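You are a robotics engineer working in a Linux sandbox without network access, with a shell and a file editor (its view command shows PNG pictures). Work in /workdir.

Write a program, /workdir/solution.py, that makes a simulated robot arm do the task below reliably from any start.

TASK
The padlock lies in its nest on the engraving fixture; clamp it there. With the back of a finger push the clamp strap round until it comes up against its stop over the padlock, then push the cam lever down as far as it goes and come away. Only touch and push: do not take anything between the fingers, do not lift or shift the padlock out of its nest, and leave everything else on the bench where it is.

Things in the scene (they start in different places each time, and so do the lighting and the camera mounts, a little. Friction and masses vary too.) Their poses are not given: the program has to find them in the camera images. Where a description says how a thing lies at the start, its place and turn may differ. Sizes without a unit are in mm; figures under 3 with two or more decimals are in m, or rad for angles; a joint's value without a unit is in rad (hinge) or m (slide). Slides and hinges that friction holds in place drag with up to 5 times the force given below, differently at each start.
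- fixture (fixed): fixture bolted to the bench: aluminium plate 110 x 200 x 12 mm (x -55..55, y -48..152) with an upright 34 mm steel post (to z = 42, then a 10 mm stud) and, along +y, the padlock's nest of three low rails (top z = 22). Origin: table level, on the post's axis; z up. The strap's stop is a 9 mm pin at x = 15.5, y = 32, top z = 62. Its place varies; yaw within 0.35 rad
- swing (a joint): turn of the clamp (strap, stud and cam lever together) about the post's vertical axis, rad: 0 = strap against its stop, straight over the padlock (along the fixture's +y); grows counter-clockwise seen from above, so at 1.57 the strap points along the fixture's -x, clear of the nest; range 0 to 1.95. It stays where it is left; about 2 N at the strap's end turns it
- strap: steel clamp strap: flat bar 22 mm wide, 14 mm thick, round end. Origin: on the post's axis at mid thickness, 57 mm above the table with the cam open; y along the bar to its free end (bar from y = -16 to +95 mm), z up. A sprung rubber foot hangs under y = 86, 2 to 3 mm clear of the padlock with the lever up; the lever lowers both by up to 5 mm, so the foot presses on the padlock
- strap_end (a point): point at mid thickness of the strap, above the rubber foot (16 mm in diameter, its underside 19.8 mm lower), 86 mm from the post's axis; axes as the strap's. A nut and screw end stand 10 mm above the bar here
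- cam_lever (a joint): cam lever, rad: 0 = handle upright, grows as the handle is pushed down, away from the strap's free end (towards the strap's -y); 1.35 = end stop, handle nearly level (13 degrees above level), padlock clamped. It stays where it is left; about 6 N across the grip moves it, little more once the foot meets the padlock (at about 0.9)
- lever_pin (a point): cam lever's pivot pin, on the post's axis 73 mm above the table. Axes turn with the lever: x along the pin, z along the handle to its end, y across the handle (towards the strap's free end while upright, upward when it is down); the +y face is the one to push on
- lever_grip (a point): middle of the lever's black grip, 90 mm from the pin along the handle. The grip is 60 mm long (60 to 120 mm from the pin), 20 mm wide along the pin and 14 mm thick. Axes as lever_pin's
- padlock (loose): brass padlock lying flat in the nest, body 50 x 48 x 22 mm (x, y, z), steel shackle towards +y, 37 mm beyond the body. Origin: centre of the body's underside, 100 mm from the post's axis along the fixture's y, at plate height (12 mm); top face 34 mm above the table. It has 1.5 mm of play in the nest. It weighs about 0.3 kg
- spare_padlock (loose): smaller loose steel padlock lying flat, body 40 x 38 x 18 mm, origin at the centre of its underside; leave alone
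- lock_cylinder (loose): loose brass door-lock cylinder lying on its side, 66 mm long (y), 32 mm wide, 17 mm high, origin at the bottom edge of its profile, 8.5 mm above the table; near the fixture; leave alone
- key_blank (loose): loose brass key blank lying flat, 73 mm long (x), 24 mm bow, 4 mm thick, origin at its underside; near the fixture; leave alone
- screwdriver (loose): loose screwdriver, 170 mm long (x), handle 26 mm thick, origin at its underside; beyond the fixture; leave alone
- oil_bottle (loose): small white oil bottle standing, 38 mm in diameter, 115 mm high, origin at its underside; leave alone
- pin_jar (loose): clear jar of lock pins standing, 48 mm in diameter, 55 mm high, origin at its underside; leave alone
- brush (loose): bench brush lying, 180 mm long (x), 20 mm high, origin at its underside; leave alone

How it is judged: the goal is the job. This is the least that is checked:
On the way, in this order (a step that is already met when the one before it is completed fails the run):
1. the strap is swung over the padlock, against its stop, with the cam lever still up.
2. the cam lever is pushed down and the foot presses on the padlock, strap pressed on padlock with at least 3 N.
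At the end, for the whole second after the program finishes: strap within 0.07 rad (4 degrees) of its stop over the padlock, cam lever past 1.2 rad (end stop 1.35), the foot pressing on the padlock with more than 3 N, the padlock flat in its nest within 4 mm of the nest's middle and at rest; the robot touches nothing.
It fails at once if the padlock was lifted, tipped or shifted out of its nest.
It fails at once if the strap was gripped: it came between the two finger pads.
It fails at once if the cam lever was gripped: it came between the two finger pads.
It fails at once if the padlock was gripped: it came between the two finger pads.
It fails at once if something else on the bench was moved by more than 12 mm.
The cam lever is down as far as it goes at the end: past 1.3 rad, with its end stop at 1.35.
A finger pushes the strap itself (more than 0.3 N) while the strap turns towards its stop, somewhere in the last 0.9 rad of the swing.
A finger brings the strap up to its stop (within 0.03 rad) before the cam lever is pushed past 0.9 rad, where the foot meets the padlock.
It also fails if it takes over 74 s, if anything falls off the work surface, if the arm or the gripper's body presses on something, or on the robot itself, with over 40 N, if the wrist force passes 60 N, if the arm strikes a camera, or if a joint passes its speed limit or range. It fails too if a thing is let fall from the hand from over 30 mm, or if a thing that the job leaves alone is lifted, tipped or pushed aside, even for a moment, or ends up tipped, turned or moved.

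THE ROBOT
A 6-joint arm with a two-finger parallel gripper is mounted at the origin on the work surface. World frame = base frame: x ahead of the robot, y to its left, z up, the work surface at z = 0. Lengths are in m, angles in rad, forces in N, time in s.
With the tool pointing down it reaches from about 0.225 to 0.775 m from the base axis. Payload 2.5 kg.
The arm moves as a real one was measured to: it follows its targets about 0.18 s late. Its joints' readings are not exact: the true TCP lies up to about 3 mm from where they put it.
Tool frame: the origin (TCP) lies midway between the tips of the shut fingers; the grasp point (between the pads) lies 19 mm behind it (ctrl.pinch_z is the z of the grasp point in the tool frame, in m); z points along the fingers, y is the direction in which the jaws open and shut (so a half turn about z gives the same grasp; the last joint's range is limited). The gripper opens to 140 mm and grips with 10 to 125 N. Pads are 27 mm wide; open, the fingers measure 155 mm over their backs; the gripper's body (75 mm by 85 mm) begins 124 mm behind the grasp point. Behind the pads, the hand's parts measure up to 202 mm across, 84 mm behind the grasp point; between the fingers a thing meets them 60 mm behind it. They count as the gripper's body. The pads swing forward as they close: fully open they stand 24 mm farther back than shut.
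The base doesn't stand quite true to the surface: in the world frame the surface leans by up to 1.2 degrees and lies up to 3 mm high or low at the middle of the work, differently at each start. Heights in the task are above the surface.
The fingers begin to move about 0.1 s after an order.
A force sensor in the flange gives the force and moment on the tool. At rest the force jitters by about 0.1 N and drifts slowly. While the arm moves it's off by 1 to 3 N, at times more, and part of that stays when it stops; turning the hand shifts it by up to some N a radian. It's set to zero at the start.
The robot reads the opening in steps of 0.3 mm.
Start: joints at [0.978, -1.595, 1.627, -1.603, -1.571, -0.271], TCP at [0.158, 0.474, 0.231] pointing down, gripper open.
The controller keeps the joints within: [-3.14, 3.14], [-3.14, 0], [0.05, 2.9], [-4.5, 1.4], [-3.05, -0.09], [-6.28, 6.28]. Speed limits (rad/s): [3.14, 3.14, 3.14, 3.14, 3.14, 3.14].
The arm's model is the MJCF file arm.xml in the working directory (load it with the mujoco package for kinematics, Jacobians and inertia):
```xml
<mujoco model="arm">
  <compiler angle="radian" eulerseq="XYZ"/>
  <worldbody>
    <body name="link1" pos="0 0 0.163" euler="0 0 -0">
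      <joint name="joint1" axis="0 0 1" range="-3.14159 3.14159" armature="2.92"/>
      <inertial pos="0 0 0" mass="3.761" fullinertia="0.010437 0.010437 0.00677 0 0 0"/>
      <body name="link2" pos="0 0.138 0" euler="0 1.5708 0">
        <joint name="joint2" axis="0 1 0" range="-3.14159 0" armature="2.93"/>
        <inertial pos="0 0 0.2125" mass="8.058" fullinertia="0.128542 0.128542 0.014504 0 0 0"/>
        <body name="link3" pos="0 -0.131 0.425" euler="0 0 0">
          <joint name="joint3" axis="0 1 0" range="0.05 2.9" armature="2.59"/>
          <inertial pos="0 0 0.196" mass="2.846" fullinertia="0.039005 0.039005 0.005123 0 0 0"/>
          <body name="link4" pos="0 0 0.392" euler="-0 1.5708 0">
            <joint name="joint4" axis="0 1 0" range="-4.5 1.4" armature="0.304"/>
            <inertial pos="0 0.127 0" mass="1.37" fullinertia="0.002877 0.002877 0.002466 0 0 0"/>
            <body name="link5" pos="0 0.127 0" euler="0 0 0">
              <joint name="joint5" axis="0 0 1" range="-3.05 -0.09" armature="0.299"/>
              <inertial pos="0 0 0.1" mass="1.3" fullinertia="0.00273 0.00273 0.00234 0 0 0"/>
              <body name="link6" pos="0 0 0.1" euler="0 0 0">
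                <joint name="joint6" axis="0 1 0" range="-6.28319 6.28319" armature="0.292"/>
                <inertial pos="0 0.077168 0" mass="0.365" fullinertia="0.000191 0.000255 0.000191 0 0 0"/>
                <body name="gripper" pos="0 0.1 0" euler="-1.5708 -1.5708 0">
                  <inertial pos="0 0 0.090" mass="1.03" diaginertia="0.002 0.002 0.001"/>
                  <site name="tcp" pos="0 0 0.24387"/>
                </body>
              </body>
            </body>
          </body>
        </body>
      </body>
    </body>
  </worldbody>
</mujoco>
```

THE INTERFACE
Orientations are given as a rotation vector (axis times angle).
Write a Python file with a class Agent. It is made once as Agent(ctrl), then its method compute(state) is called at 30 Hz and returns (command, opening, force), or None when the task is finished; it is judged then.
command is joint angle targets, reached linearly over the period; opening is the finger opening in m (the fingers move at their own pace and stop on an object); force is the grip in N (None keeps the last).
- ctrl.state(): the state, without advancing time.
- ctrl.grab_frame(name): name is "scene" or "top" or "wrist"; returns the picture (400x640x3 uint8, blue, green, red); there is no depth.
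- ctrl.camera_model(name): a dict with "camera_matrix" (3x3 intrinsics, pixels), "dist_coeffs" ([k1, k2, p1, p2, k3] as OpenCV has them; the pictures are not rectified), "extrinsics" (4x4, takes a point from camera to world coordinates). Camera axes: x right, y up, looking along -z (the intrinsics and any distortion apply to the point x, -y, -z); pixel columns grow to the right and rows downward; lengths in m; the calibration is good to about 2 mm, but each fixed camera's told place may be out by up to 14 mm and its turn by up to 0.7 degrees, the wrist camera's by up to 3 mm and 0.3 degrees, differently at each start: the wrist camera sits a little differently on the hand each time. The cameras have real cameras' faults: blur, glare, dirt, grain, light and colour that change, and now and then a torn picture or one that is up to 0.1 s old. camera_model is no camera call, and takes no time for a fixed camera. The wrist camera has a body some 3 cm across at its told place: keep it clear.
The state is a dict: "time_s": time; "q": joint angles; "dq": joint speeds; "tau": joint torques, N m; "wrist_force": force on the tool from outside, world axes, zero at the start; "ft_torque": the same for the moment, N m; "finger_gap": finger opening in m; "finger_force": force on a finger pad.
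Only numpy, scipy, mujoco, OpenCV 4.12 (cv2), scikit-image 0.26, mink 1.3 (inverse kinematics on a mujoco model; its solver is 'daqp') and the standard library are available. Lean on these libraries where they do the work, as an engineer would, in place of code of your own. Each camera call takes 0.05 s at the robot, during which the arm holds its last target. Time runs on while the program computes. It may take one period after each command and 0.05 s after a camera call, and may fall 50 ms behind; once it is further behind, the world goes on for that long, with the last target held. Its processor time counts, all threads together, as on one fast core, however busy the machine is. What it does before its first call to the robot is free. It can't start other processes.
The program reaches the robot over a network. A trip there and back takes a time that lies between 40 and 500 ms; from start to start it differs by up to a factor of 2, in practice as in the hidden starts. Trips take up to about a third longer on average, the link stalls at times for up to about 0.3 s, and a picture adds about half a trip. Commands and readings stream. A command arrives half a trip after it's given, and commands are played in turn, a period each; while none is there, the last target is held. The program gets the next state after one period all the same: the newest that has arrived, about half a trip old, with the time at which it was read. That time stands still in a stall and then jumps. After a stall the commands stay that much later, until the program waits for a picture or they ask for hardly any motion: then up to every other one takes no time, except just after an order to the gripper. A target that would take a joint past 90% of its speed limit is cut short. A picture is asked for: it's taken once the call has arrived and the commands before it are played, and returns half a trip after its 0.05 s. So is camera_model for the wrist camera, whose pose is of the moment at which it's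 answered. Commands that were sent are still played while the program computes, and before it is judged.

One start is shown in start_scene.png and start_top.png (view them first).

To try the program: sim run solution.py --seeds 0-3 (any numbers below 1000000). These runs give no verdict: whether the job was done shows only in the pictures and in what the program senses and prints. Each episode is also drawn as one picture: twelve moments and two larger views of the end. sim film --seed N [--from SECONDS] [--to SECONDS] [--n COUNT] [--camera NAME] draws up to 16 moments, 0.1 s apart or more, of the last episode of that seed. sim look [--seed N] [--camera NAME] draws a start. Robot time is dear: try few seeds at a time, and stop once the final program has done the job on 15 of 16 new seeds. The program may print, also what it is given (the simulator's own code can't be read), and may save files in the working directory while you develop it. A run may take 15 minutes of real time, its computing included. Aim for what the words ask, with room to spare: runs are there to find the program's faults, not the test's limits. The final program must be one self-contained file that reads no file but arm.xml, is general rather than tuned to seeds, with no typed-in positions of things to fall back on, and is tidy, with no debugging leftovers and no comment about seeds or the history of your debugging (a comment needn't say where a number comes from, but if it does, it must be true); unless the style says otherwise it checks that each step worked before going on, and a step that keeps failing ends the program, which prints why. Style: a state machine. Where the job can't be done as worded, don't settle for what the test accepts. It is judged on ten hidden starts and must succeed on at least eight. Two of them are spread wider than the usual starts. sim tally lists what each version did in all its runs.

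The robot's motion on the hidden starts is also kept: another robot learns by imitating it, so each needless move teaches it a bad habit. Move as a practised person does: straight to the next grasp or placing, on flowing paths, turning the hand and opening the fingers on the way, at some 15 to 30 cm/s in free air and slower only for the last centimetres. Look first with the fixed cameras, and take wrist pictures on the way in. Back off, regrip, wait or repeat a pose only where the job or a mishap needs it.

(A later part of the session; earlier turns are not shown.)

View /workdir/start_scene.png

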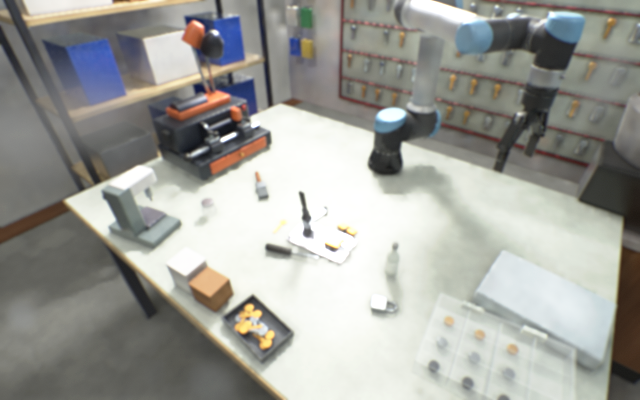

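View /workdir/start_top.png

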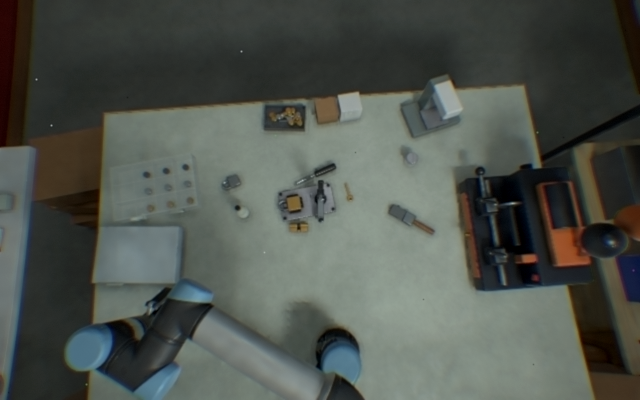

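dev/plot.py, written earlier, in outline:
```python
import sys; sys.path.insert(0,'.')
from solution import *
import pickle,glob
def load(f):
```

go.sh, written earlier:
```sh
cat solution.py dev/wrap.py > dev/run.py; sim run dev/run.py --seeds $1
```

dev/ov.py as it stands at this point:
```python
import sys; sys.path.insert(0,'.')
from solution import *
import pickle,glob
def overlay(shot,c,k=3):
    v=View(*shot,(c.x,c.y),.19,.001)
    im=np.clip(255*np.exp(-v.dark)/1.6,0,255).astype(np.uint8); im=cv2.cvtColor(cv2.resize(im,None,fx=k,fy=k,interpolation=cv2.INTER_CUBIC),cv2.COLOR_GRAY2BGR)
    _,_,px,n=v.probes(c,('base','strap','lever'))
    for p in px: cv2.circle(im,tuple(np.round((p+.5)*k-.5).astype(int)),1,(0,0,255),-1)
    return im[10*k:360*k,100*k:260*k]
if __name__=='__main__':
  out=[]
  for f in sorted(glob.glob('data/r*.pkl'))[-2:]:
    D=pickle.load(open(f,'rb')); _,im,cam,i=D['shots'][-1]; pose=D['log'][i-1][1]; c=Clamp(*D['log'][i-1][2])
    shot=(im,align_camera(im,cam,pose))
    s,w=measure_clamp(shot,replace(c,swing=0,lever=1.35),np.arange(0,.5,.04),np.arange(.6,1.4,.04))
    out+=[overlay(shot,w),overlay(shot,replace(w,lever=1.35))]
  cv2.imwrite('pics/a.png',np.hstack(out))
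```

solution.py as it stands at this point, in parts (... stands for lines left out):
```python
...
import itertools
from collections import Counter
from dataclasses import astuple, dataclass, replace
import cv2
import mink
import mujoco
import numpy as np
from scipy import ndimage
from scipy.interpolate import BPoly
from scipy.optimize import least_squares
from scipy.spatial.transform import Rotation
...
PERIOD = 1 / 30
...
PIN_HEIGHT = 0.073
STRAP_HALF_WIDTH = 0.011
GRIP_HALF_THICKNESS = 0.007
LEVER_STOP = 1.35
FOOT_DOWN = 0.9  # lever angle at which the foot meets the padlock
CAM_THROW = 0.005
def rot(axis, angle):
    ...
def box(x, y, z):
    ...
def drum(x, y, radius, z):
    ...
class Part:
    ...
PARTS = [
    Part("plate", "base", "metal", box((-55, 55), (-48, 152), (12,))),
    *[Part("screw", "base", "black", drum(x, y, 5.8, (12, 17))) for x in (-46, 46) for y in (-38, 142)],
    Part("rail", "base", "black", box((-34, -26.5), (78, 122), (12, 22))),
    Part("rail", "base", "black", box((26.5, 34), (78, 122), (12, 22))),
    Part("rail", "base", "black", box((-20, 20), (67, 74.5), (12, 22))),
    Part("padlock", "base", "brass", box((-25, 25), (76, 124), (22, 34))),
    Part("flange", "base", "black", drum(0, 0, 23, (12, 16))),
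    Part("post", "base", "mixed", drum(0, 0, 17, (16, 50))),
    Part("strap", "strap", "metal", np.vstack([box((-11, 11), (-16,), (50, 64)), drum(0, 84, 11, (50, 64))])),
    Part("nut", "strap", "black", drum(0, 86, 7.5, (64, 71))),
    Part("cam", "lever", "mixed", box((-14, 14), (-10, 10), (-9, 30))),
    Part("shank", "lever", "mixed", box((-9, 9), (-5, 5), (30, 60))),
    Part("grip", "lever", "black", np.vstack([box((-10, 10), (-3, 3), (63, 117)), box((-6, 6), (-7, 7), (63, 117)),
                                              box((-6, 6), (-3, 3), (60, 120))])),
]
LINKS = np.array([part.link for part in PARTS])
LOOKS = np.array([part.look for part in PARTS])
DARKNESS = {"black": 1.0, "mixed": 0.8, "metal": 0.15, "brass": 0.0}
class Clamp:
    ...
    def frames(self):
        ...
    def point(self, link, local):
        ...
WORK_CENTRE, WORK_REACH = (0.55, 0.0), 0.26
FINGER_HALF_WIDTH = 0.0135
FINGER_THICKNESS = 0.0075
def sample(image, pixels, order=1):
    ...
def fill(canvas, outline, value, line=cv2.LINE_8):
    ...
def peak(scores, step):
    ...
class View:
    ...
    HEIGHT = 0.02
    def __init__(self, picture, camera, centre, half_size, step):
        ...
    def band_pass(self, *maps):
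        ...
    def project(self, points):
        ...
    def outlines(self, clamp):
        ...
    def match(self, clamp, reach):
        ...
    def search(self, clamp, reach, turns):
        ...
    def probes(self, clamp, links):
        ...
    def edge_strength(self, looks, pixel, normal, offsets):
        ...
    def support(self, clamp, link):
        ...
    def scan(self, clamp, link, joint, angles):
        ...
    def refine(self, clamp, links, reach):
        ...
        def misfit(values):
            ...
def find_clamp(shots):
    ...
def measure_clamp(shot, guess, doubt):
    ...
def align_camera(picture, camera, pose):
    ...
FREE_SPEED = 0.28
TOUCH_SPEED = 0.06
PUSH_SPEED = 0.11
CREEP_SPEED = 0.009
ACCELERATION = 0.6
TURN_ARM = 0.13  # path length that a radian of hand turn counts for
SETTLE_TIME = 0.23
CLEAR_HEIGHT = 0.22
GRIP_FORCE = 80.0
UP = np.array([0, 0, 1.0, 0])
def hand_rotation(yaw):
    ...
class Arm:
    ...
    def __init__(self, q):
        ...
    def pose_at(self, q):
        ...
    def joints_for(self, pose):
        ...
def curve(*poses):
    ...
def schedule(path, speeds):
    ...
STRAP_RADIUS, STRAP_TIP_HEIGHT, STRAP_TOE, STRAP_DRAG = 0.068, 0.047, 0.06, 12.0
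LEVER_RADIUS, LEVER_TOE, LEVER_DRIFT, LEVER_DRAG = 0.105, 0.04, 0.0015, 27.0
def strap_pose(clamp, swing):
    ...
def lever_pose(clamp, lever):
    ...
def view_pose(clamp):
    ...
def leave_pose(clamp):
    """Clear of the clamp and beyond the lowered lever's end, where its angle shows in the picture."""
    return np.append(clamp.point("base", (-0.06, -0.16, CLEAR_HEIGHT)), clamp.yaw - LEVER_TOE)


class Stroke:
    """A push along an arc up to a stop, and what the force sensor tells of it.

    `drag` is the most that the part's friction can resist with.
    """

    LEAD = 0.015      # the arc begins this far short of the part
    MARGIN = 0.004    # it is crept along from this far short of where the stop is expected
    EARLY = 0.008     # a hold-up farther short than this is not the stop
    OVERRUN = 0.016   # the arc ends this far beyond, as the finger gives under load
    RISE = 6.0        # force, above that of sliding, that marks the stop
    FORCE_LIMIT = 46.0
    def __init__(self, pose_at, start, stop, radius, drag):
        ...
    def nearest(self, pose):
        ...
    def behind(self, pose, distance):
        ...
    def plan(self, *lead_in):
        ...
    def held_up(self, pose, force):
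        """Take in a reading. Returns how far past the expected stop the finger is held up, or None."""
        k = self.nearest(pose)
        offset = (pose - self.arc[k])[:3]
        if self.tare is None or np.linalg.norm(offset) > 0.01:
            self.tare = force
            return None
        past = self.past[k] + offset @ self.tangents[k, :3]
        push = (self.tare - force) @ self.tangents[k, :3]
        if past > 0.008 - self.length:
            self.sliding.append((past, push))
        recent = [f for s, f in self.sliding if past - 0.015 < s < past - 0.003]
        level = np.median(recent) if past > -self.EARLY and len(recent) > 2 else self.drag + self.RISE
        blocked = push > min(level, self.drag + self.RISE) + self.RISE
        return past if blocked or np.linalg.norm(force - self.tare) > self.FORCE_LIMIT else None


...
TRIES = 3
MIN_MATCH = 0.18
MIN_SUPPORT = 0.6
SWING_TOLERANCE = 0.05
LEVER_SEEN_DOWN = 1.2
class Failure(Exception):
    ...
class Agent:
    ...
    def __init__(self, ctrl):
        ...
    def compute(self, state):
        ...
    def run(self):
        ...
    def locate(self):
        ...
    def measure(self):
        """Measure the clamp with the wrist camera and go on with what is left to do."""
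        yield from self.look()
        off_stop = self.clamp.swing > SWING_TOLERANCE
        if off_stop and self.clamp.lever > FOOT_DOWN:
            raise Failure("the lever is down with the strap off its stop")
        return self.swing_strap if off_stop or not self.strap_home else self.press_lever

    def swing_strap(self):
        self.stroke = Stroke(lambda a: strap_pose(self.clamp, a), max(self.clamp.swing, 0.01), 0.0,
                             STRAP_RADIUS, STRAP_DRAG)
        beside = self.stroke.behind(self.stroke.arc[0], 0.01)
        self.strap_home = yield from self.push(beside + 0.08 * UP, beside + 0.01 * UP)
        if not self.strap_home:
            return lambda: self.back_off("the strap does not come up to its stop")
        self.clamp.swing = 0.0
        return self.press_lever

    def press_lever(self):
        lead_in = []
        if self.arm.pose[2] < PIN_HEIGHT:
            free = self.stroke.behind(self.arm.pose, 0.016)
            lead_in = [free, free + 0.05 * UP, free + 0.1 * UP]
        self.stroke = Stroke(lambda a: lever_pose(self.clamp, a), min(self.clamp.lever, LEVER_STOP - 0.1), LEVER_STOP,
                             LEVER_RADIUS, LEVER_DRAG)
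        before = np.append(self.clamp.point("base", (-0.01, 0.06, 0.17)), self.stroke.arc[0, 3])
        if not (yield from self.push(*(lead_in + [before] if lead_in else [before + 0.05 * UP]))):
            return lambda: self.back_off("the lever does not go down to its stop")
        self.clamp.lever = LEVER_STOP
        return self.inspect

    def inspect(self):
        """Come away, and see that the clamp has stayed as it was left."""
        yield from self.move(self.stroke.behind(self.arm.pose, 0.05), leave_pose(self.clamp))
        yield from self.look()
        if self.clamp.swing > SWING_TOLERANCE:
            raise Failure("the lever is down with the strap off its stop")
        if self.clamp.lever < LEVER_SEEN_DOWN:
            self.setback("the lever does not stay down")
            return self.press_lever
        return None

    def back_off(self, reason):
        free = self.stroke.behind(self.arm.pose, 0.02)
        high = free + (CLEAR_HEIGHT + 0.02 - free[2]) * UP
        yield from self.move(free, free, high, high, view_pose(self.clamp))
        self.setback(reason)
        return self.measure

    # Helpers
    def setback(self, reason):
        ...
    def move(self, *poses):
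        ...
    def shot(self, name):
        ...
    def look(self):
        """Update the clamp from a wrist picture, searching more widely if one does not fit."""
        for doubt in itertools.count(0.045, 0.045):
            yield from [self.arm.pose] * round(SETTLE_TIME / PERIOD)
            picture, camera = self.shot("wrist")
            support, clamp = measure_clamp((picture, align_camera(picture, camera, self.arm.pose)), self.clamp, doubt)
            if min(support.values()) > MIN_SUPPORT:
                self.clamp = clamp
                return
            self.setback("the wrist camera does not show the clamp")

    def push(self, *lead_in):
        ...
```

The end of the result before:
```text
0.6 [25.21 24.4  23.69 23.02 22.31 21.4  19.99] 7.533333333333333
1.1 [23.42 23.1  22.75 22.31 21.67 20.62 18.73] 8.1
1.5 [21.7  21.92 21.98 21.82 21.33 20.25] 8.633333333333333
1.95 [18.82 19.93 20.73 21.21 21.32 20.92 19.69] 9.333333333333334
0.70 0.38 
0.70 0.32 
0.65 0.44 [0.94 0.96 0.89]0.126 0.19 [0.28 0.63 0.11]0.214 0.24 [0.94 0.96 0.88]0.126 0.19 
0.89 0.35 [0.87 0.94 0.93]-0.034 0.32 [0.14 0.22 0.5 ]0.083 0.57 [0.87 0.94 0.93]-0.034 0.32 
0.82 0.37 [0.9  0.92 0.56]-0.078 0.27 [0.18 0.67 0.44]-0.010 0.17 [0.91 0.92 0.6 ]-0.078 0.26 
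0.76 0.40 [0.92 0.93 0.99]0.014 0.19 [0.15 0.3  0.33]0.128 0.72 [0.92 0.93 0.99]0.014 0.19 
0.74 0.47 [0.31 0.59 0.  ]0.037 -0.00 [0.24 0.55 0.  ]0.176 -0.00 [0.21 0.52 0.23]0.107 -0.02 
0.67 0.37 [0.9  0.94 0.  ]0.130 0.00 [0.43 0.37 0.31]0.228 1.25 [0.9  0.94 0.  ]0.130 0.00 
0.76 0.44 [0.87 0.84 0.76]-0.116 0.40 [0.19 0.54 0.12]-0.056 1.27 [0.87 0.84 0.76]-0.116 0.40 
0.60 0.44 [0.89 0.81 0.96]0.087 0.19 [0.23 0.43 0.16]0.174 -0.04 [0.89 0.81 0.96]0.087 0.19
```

```bash
cd /workdir; python - <<'E'
s=open('solution.py').read()
def rep(a,b):
    global s
    assert s.count(a)==1,a
    s=s.replace(a,b)
rep('''        yield from self.look()
        off_stop''','''        if not (yield from self.look()):
            self.clamp.lever = 0.0  # a push from upright meets the lever wherever it is
        off_stop''')
rep('''        yield from self.look()
        if self.clamp.swing >''','''        lever_seen = yield from self.look()
        if self.clamp.swing >''')
rep("if self.clamp.lever < LEVER_SEEN_DOWN","if lever_seen and self.clamp.lever < LEVER_SEEN_DOWN")
rep('''searching more widely if one does not fit."""''','''widening the search at need. Returns whether the lever shows."""''')
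rep('''            if min(support.values()) > MIN_SUPPORT:
                self.clamp = clamp
                return
''','''            if min(support["base"], support["strap"]) > MIN_SUPPORT:
                self.clamp = clamp
                return support["lever"] > MIN_SUPPORT
''')
rep('''        lead_in = []
        if self.arm.pose[2] < PIN_HEIGHT:
            free = self.stroke.behind(self.arm.pose, 0.016)
            lead_in = [free, free + 0.05 * UP, free + 0.1 * UP]
''','''        """Rise off the strap, turning the hand, and push the lever over until its end stop is felt."""
        before = np.append(self.clamp.point("base", (-0.01, 0.06, 0.17)), self.clamp.yaw - LEVER_TOE)
        if self.arm.pose[2] < PIN_HEIGHT:
            free = self.stroke.behind(self.arm.pose, 0.016)
            lead_in = [free, free + 0.05 * UP, free + 0.1 * UP, before]
        else:
            lead_in = [before + 0.05 * UP]
''')
rep('''        before = np.append(self.clamp.point("base", (-0.01, 0.06, 0.17)), self.stroke.arc[0, 3])
        if not (yield from self.push(*(lead_in + [before] if lead_in else [before + 0.05 * UP]))):''','''        if not (yield from self.push(*lead_in)):''')
rep('''    def swing_strap(self):
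''','''    def swing_strap(self):
        """Come down beside the strap and push it round until its stop is felt."""
''')
rep('''    def back_off(self, reason):
''','''    def back_off(self, reason):
        """Leave the part after a push that went wrong, and go up for a new look."""
''')
open('solution.py','w').write(s)
E
bash dev/go.sh 10-15; python dev/plot.py 6
```

View /workdir/pics/a.png

```text
seed 10: ran (16.7 s, 0.37 s of it while the program computed)
  peaks (forces smoothed over 0.04 s; joint_speed as a share of its limit): {'wrist_N': 19.01, 'joint_speed': 0.65}
  printed:
    coarse 0.44 [ 0.597 -0.059 -0.25 ]
    fit 0.84 0.93 0.80 | 0.5982 -0.0697 -0.2393 1.4628 0.0857 -0.0050 0.0091 0.0135
    stop at 0.6 mm, slide 2.3 N
    stop at -1.3 mm, slide 4.1 N
    fit 0.79 0.91 0.99 | 0.5935 -0.0687 -0.2345 0.0011 1.3431 -0.0030 0.0098 0.0117
    Done: the strap is on its stop and the lever is down.
    data/r1799218667043514927.pkl
seed 11: ran (15.77 s, 0.38 s of it while the program computed)
  peaks (forces smoothed over 0.04 s; joint_speed as a share of its limit): {'wrist_N': 17.21, 'joint_speed': 0.66}
  printed:
    coarse 0.40 [ 0.636  0.044 -0.308]
    fit 0.86 0.93 0.78 | 0.6475 0.0449 -0.3223 1.1943 0.2790 -0.0066 -0.0017 -0.0171
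    stop at 2.4 mm, slide 5.9 N
    stop at -2.7 mm, slide 5.1 N
    fit 0.82 0.92 1.00 | 0.6445 0.0459 -0.3214 0.0049 1.3444 -0.0072 -0.0046 -0.0064
    Done: the strap is on its stop and the lever is down.
    data/r1799218661678210256.pkl
seed 12: ran (15.83 s, 0.36 s of it while the program computed)
  peaks (forces smoothed over 0.04 s; joint_speed as a share of its limit): {'wrist_N': 15.27, 'joint_speed': 0.66}
  printed:
    coarse 0.35 [ 0.582  0.14  -0.25 ]
    fit 0.94 0.88 0.96 | 0.5843 0.1301 -0.2203 1.3486 0.1224 -0.0005 -0.0049 -0.0142
    stop at 0.1 mm, slide 4.0 N
    stop at 0.6 mm, slide 4.0 N
    fit 0.92 0.94 1.00 | 0.5812 0.1319 -0.2169 0.0020 1.3435 -0.0023 0.0057 -0.0137
    Done: the strap is on its stop and the lever is down.
    data/r1799218662032604151.pkl
seed 13: ran (15.71 s, 0.41 s of it while the program computed)
  peaks (forces smoothed over 0.04 s; joint_speed as a share of its limit): {'wrist_N': 17.51, 'joint_speed': 0.66}
  printed:
    coarse 0.39 [ 0.519  0.096 -0.15 ]
    fit 0.93 0.94 0.97 | 0.5130 0.0868 -0.1615 1.1590 0.3882 -0.0016 0.0017 0.0024
    stop at 0.6 mm, slide 2.3 N
    stop at 1.2 mm, slide 4.2 N
    fit 0.90 0.98 0.99 | 0.5091 0.0884 -0.1591 0.0046 1.3535 -0.0038 0.0102 0.0056
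    Done: the strap is on its stop and the lever is down.
    data/r1799218664866458554.pkl
seed 14: ran (16.9 s, 0.4 s of it while the program computed)
  peaks (forces smoothed over 0.04 s; joint_speed as a share of its limit): {'wrist_N': 14.14, 'joint_speed': 0.64}
  printed:
    coarse 0.47 [ 0.637 -0.063  0.25 ]
    fit 0.88 0.92 1.00 | 0.6379 -0.0788 0.2593 1.5513 0.2308 0.0005 -0.0054 -0.0061
    stop at 1.4 mm, slide 4.7 N
    stop at 1.0 mm, slide 3.8 N
    fit 0.85 0.93 1.00 | 0.6352 -0.0784 0.2598 0.0043 1.3360 -0.0008 0.0003 -0.0032
    Done: the strap is on its stop and the lever is down.
    data/r1799218724043414167.pkl
seed 15: ran (16.67 s, 0.34 s of it while the program computed)
  peaks (forces smoothed over 0.04 s; joint_speed as a share of its limit): {'wrist_N': 21.45, 'joint_speed': 0.67}
  printed:
    coarse 0.41 [ 0.49   0.097 -0.35 ]
    fit 0.91 0.91 0.90 | 0.4912 0.0856 -0.3139 1.5067 0.1053 -0.0031 0.0178 -0.0058
    stop at 1.8 mm, slide 8.0 N
    stop at 1.6 mm, slide 3.7 N
    fit 0.76 0.85 1.00 | 0.4871 0.0870 -0.3113 0.0058 1.3514 -0.0036 0.0258 -0.0017
    Done: the strap is on its stop and the lever is down.
    data/r1799218724028734631.pkl
seed 10 drawn, picture: /workdir/pics/film_18_10.png
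seed 11 drawn, picture: /workdir/pics/film_18_11.png
seed 12 drawn, picture: /workdir/pics/film_18_12.png
seed 13 drawn, picture: /workdir/pics/film_18_13.png
seed 14 drawn, picture: /workdir/pics/film_18_14.png
seed 15 drawn, picture: /workdir/pics/film_18_15.png
6 run
```

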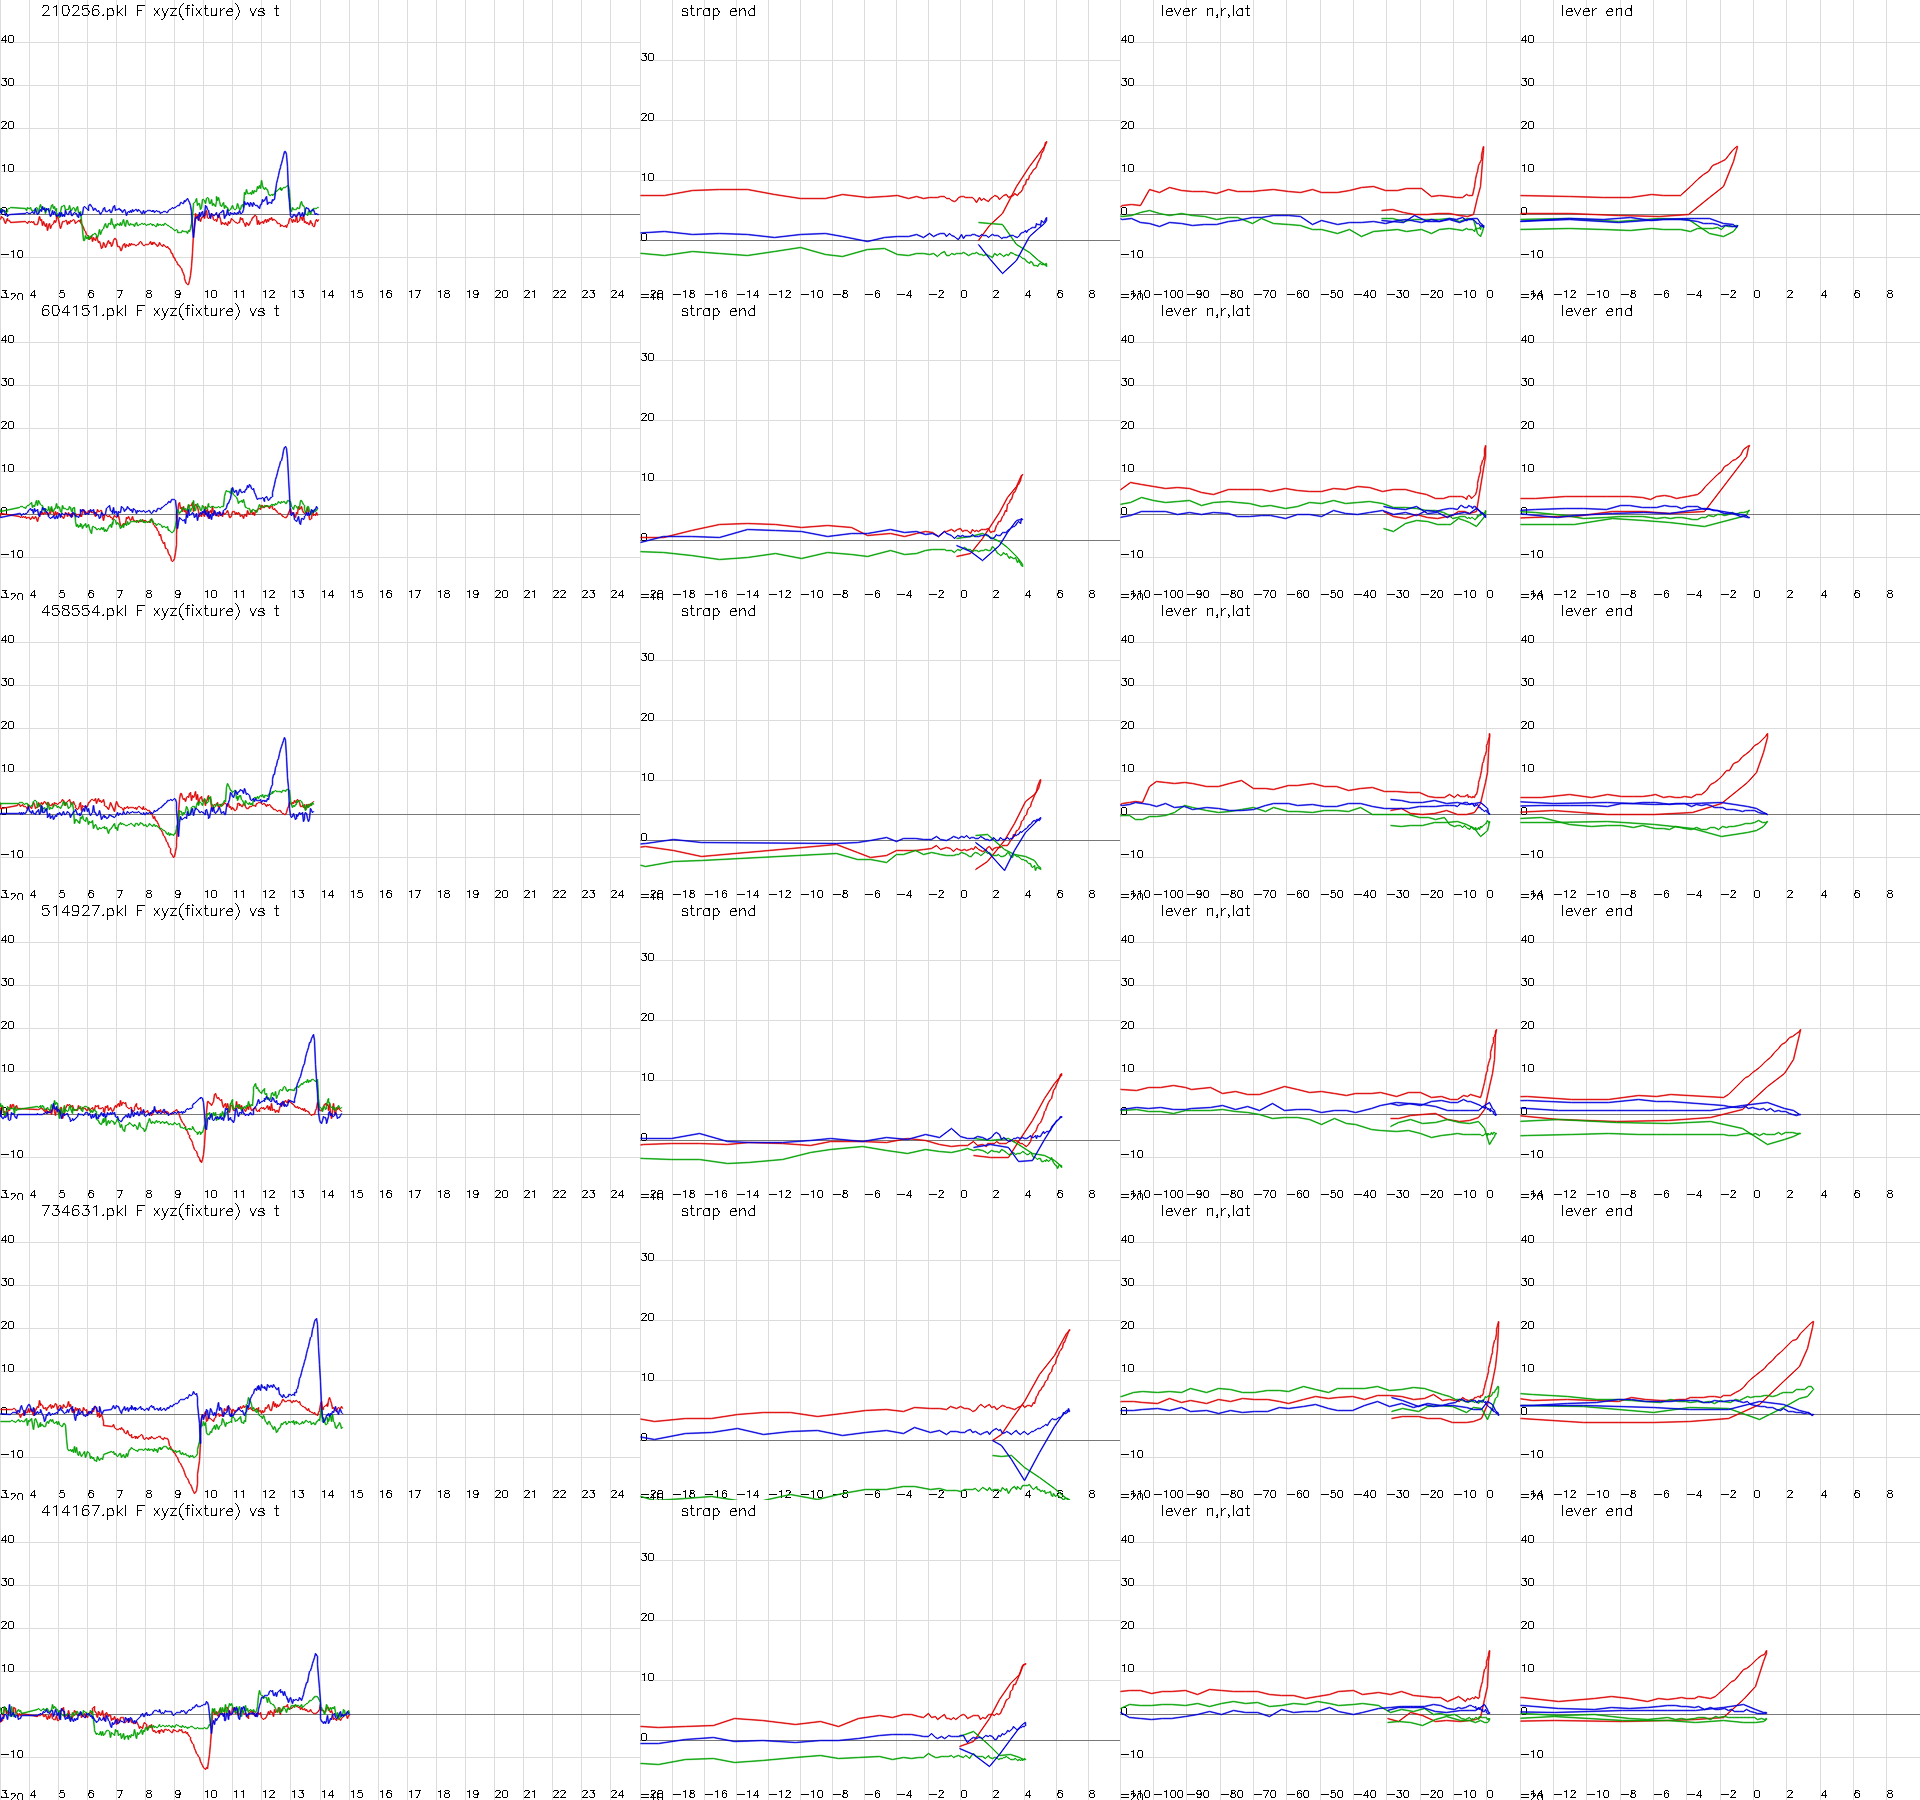

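```bash
cd /workdir; python - <<'E'
s=open('solution.py').read()
def rep(a,b):
    global s
    assert s.count(a)==1,a
    s=s.replace(a,b)
rep("MARGIN = 0.004 ","MARGIN = 0.005 ")
rep("EARLY = 0.008 ","EARLY = 0.009 ")
rep("lead_in = [free, free + 0.05 * UP, free + 0.1 * UP, before]","lead_in = [free, free, free + 0.07 * UP, free + 0.12 * UP, before]")
rep('''        level = np.median(recent) if past > -self.EARLY and len(recent) > 2 else self.drag + self.RISE
        blocked = push > min(level, self.drag + self.RISE) + self.RISE
''','''        level = self.drag + self.RISE
        if past > -self.EARLY and len(recent) > 2:
            level = min(level, np.median(recent))
        blocked = push > level + self.RISE
''')
open('solution.py','w').write(s)
E
cat > dev/t6.py <<'E'
import sys; sys.path.insert(0,'dev')
from plot import *
for f in sorted(glob.glob('data/r*.pkl'))[2:]:
    D=load(f); c=Clamp(*[l[2] for l in D['log'] if l[2] and l[2][5]!=0][0]); o=[]
    for st in (Stroke(lambda a: strap_pose(c,a),c.swing,0,STRAP_RADIUS,12),Stroke(lambda a: lever_pose(c,a),c.lever,1.35,LEVER_RADIUS,27)):
        for p,F in zip(D['P'],D['F']):
            if st.held_up(p,F) is not None: break
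        S=np.array(st.sliding); ex=[p-np.median(S[(S[:,0]>s-.015)&(S[:,0]<s-.003),1]) for s,p in S if -.06<s<-.005]
        o.append('noise %.1f max %.1f'%(max(ex),S[S[:,0]<-.005,1].max()))
    print(o)
E
python dev/t6.py
cat solution.py dev/wrap.py > dev/fault.py; cat >> dev/fault.py <<'E'
_sp,_lp=strap_pose,lever_pose
_n={'s':0,'l':0}
_si=Stroke.__init__
def _init(s,pose_at,start,stop,radius,drag):
    k='s' if stop==0 else 'l'; _n[k]+=1
    if _n[k]==1: stop=0.45 if k=='s' else 0.95   # arc ends short of the real stop
    _si(s,pose_at,start,stop,radius,drag)
Stroke.__init__=_init
E
sim run dev/fault.py --seeds 16; sim film --seed 16 --from 5 --to 28 --n 16 --camera wrist
```

```text
['noise 1.4 max 8.0', 'noise 1.1 max 6.5']
['noise 2.4 max 5.7', 'noise 1.0 max 5.4']
['noise 1.3 max 4.3', 'noise 1.0 max 6.1']
['noise 1.1 max 3.5', 'noise 0.8 max 5.1']
['noise 1.0 max 8.9', 'noise 0.8 max 4.6']
['noise 1.2 max 6.1', 'noise 1.2 max 4.6']
seed 16: ran (31.67 s, 0.83 s of it while the program computed)
  peaks (forces smoothed over 0.04 s; joint_speed as a share of its limit): {'wrist_N': 15.66, 'joint_speed': 0.66}
  printed:
    coarse 0.45 [ 0.579  0.05  -0.15 ]
    fit 0.87 0.93 0.76 | 0.5870 0.0492 -0.1005 1.5304 0.0614 0.0010 -0.0052 -0.0031
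    Trying again: the strap does not come up to its stop.
    fit 0.87 0.89 0.66 | 0.5862 0.0502 -0.0947 0.2380 0.0438 0.0007 -0.0025 0.0002
    stop at 2.3 mm, slide 4.0 N
    Trying again: the lever does not go down to its stop.
    fit 0.88 0.84 1.00 | 0.5861 0.0507 -0.0977 0.0092 1.2486 -0.0008 -0.0123 0.0065
    stop at 1.1 mm, slide 6.4 N
    fit 0.83 0.82 1.00 | 0.5840 0.0500 -0.0989 0.0044 1.3476 0.0002 -0.0058 0.0055
    Done: the strap is on its stop and the lever is down.
    data/r1799218869042345559.pkl
seed 16 drawn, picture: /workdir/pics/film_19_16.png
1 run
picture: /workdir/pics/part_0_16.png
```

View /workdir/pics/part_0_16.png

```bash
cd /workdir; sed -n '/^# -* motion/,$p' solution.py; awk 'length>120' solution.py
```

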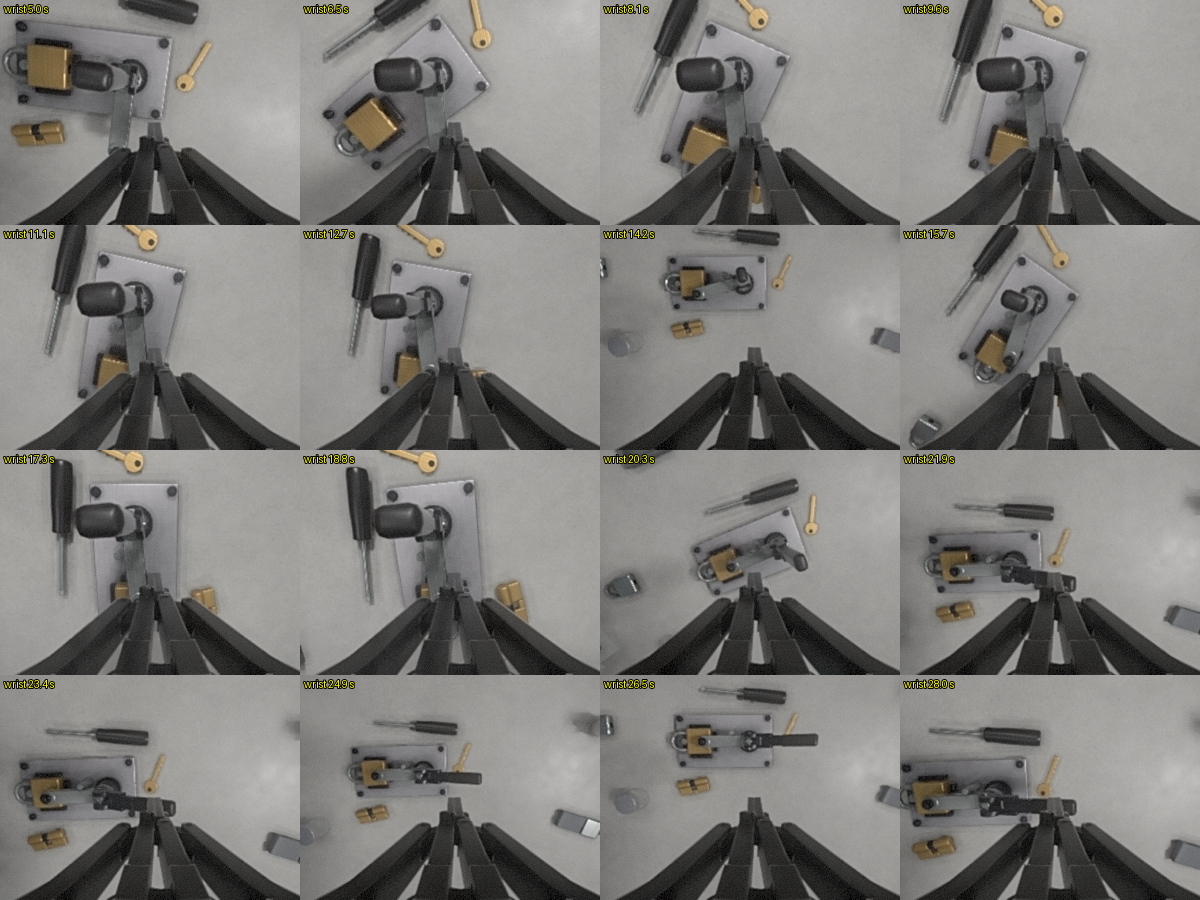

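```text
# --------------------------------------------------------------------- motion
# A pose is (x, y, z, yaw) of the TCP, with the fingers pointing down.

FREE_SPEED = 0.28
TOUCH_SPEED = 0.06
PUSH_SPEED = 0.11
CREEP_SPEED = 0.009
ACCELERATION = 0.6
TURN_ARM = 0.13  # path length that a radian of hand turn counts for
SETTLE_TIME = 0.23
CLEAR_HEIGHT = 0.22
GRIP_FORCE = 80.0
UP = np.array([0, 0, 1.0, 0])


def hand_rotation(yaw):
    return rot("z", yaw) @ np.diag([1.0, -1.0, -1.0])


class Arm:
    """Kinematics, and the pose last commanded."""

    def __init__(self, q):
        model = mujoco.MjModel.from_xml_path("arm.xml")
        self.commanded = mink.Configuration(model, q)
        self.sensed = mink.Configuration(model, q)
        self.task = mink.FrameTask("tcp", "site", position_cost=1.0, orientation_cost=0.3)
        self.limits = [mink.ConfigurationLimit(model)]
        self.pose = self.pose_at(q)

    def pose_at(self, q):
        self.sensed.update(q)
        tcp = self.sensed.get_transform_frame_to_world("tcp", "site").as_matrix()
        return np.append(tcp[:3, 3], np.arctan2(tcp[1, 0], tcp[0, 0]))

    def joints_for(self, pose):
        self.pose = pose
        self.task.set_target(mink.SE3.from_rotation_and_translation(
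            mink.SO3.from_matrix(hand_rotation(pose[3])), pose[:3]))
        for _ in range(2):
            velocity = mink.solve_ik(self.commanded, [self.task], PERIOD, "daqp", 1e-6, limits=self.limits)
            self.commanded.integrate_inplace(velocity, PERIOD)
        return self.commanded.q


def curve(*poses):
    """Close-set poses along the Bezier curve with these control poses."""
    return BPoly(np.array(poses)[:, None], [0, 1])(np.linspace(0, 1, 200))


def schedule(path, speeds):
    """One pose per period along a path, from rest to rest, within the speed given for each point."""
    steps = np.linalg.norm(np.diff(path, axis=0) * (1, 1, 1, TURN_ARM), axis=1)
    run = np.append(0, np.cumsum(steps))
    squares = np.broadcast_to(speeds, len(path)) ** 2
    squares[[0, -1]] = 0
    gain = 2 * ACCELERATION * run
    squares = np.minimum(np.minimum.accumulate(squares - gain) + gain,
                         np.minimum.accumulate((squares + gain)[::-1])[::-1] - gain)
    speed = np.sqrt(np.clip(squares, 1e-8, None))
    times = np.append(0, np.cumsum(2 * steps / (speed[1:] + speed[:-1])))
    ticks = np.arange(-PERIOD, times[-1] + 3 * PERIOD, PERIOD)
    progress = ndimage.uniform_filter1d(np.interp(ticks, times, run), 3, mode="nearest")[1:]
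    return np.column_stack([np.interp(progress, run, column) for column in path.T])


STRAP_RADIUS, STRAP_TIP_HEIGHT, STRAP_TOE, STRAP_DRAG = 0.068, 0.047, 0.06, 12.0
LEVER_RADIUS, LEVER_TOE, LEVER_DRIFT, LEVER_DRAG = 0.105, 0.04, 0.0015, 27.0


def strap_pose(clamp, swing):
    """The back of a finger against the strap's side, toed so that its outer edge leads."""
    side = STRAP_HALF_WIDTH + FINGER_THICKNESS + FINGER_HALF_WIDTH * STRAP_TOE
    place = replace(clamp, swing=swing, lever=0.0).point("strap", (-side, STRAP_RADIUS, STRAP_TIP_HEIGHT))
    return np.append(place, clamp.yaw + swing - np.pi / 2 - STRAP_TOE)


def lever_pose(clamp, lever):
    """The back of a fingertip against the grip, toed and drifting so as to hold the strap on its stop."""
    clamp = replace(clamp, swing=0.0, lever=lever)
    contact = clamp.point("lever", (LEVER_DRIFT * (1 - lever), GRIP_HALF_THICKNESS, LEVER_RADIUS))
    return np.append(contact + FINGER_THICKNESS * clamp.frames()["base"][0][:, 1], clamp.yaw - LEVER_TOE)


def view_pose(clamp):
    """Where the wrist camera has the whole fixture in sight, and the fingertips over bare bench."""
    return np.append(clamp.point("base", (-0.095, -0.02, CLEAR_HEIGHT)), clamp.yaw)


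def leave_pose(clamp):
    """Clear of the clamp and beyond the lowered lever's end, where its angle shows in the picture."""
    return np.append(clamp.point("base", (-0.06, -0.16, CLEAR_HEIGHT)), clamp.yaw - LEVER_TOE)


class Stroke:
    """A push along an arc up to a stop, and what the force sensor tells of it.

    `drag` is the most that the part's friction can resist with.
    """

    LEAD = 0.015      # the arc begins this far short of the part
    MARGIN = 0.005    # it is crept along from this far short of where the stop is expected
    EARLY = 0.009     # a hold-up farther short than this is not the stop
    OVERRUN = 0.016   # the arc ends this far beyond, as the finger gives under load
    RISE = 6.0        # force, above that of sliding, that marks the stop
    FORCE_LIMIT = 46.0

    def __init__(self, pose_at, start, stop, radius, drag):
        self.drag = drag
        self.length = abs(stop - start) * radius
        # Path length past the expected stop, for each pose of the arc.
        self.past = np.arange(-self.length - self.LEAD, self.OVERRUN, 0.001)
        self.arc = np.array([pose_at(stop + np.sign(stop - start) * s / radius) for s in self.past])
        self.tangents = np.gradient(self.arc, axis=0) * (1, 1, 1, 0)
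        self.tangents /= np.linalg.norm(self.tangents, axis=1, keepdims=True)
        self.tare = None
        self.sliding = []

    def nearest(self, pose):
        return np.argmin(np.linalg.norm(self.arc[:, :3] - pose[:3], axis=1))

    def behind(self, pose, distance):
        """A pose backed off from the part along the arc's tangent."""
        return pose - distance * self.tangents[self.nearest(pose)]

    def plan(self, *lead_in):
        """The poses that lead through the given control poses into the arc, and along it."""
        approach = curve(*lead_in, self.behind(self.arc[0], 0.015), self.arc[0])[:-1]
        speeds = np.select([self.past > -self.MARGIN, self.past < 0.005 - self.length],
                           [CREEP_SPEED, TOUCH_SPEED], PUSH_SPEED)
        return schedule(np.vstack([approach, self.arc]), np.append(np.full(len(approach), FREE_SPEED), speeds))

    def held_up(self, pose, force):
        """Take in a reading. Returns how far past the expected stop the finger is held up, or None."""
        k = self.nearest(pose)
        offset = (pose - self.arc[k])[:3]
        if self.tare is None or np.linalg.norm(offset) > 0.01:
            self.tare = force
            return None
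        past = self.past[k] + offset @ self.tangents[k, :3]
        push = (self.tare - force) @ self.tangents[k, :3]
        if past > 0.008 - self.length:
            self.sliding.append((past, push))
        recent = [f for s, f in self.sliding if past - 0.015 < s < past - 0.003]
        level = self.drag + self.RISE
        if past > -self.EARLY and len(recent) > 2:
            level = min(level, np.median(recent))
        blocked = push > level + self.RISE
        return past if blocked or np.linalg.norm(force - self.tare) > self.FORCE_LIMIT else None


# -------------------------------------------------------------- state machine

TRIES = 3
MIN_MATCH = 0.18
MIN_SUPPORT = 0.6
SWING_TOLERANCE = 0.05
LEVER_SEEN_DOWN = 1.2


class Failure(Exception):
    """A step that could not be made to work."""


class Agent:
    """Each state is a generator that yields one pose per period and returns the next state.

    locate -> measure -> swing_strap -> press_lever -> inspect; a push that goes wrong leads
    through back_off to measure again.
    """

    def __init__(self, ctrl):
        self.ctrl = ctrl
        self.state = ctrl.state()
        self.arm = Arm(self.state["q"])
        self.clamp = None
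        self.stroke = None
        self.strap_home = False
        self.setbacks = Counter()
        self.machine = self.run()

    def compute(self, state):
        self.state = state
        pose = next(self.machine, None)
        return None if pose is None else (self.arm.joints_for(pose), 0.0, GRIP_FORCE)

    def run(self):
        step = self.locate
        try:
            while step:
                step = yield from step()
            print("Done: the strap is on its stop and the lever is down.")
        except Failure as failure:
            print(f"Stopped: {failure}.")

    # States

    def locate(self):
        """Find the fixture with the fixed cameras and go to look at it, shutting the fingers."""
        score, self.clamp = find_clamp([self.shot("top"), self.shot("scene")])
        if score < MIN_MATCH:
            self.setback("the fixed cameras do not show the fixture")
            return self.locate
        yield from self.move(view_pose(self.clamp))
        return self.measure

    def measure(self):
        """Measure the clamp with the wrist camera and go on with what is left to do."""
        if not (yield from self.look()):
            self.clamp.lever = 0.0  # a push from upright meets the lever wherever it is
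        off_stop = self.clamp.swing > SWING_TOLERANCE
        if off_stop and self.clamp.lever > FOOT_DOWN:
            raise Failure("the lever is down with the strap off its stop")
        return self.swing_strap if off_stop or not self.strap_home else self.press_lever

    def swing_strap(self):
        """Come down beside the strap and push it round until its stop is felt."""
        self.stroke = Stroke(lambda a: strap_pose(self.clamp, a), max(self.clamp.swing, 0.01), 0.0,
                             STRAP_RADIUS, STRAP_DRAG)
        beside = self.stroke.behind(self.stroke.arc[0], 0.01)
        self.strap_home = yield from self.push(beside + 0.08 * UP, beside + 0.01 * UP)
        if not self.strap_home:
            return lambda: self.back_off("the strap does not come up to its stop")
        self.clamp.swing = 0.0
        return self.press_lever

    def press_lever(self):
        """Rise off the strap, turning the hand, and push the lever over until its end stop is felt."""
        before = np.append(self.clamp.point("base", (-0.01, 0.06, 0.17)), self.clamp.yaw - LEVER_TOE)
        if self.arm.pose[2] < PIN_HEIGHT:
            free = self.stroke.behind(self.arm.pose, 0.016)
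            lead_in = [free, free, free + 0.07 * UP, free + 0.12 * UP, before]
        else:
            lead_in = [before + 0.05 * UP]
        self.stroke = Stroke(lambda a: lever_pose(self.clamp, a), min(self.clamp.lever, LEVER_STOP - 0.1), LEVER_STOP,
                             LEVER_RADIUS, LEVER_DRAG)
        if not (yield from self.push(*lead_in)):
            return lambda: self.back_off("the lever does not go down to its stop")
        self.clamp.lever = LEVER_STOP
        return self.inspect

    def inspect(self):
        """Come away, and see that the clamp has stayed as it was left."""
        yield from self.move(self.stroke.behind(self.arm.pose, 0.05), leave_pose(self.clamp))
        lever_seen = yield from self.look()
        if self.clamp.swing > SWING_TOLERANCE:
            raise Failure("the lever is down with the strap off its stop")
        if lever_seen and self.clamp.lever < LEVER_SEEN_DOWN:
            self.setback("the lever does not stay down")
            return self.press_lever
        return None

    def back_off(self, reason):
        """Leave the part after a push that went wrong, and go up for a new look."""
        free = self.stroke.behind(self.arm.pose, 0.02)
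        high = free + (CLEAR_HEIGHT + 0.02 - free[2]) * UP
        yield from self.move(free, free, high, high, view_pose(self.clamp))
        self.setback(reason)
        return self.measure

    # Helpers

    def setback(self, reason):
        self.setbacks[reason] += 1
        if self.setbacks[reason] >= TRIES:
            raise Failure(reason)
        print(f"Trying again: {reason}.")

    def move(self, *poses):
        yield from schedule(curve(self.arm.pose, *poses), FREE_SPEED)

    def shot(self, name):
        return self.ctrl.grab_frame(name), self.ctrl.camera_model(name)

    def look(self):
        """Update the clamp from a wrist picture, widening the search at need. Returns whether the lever shows."""
        for doubt in itertools.count(0.045, 0.045):
            yield from [self.arm.pose] * round(SETTLE_TIME / PERIOD)
            picture, camera = self.shot("wrist")
            support, clamp = measure_clamp((picture, align_camera(picture, camera, self.arm.pose)), self.clamp, doubt)
            if min(support["base"], support["strap"]) > MIN_SUPPORT:
                self.clamp = clamp
                return support["lever"] > MIN_SUPPORT
            self.setback("the wrist camera does not show the clamp")

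    def push(self, *lead_in):
        """Play the current stroke until the finger is held up. Returns whether that was at the stop."""
        for pose in self.stroke.plan(self.arm.pose, *lead_in):
            past = self.stroke.held_up(self.arm.pose_at(self.state["q"]), self.state["wrist_force"])
            if past is not None:
                return past > -Stroke.EARLY
            yield pose
        return False
```

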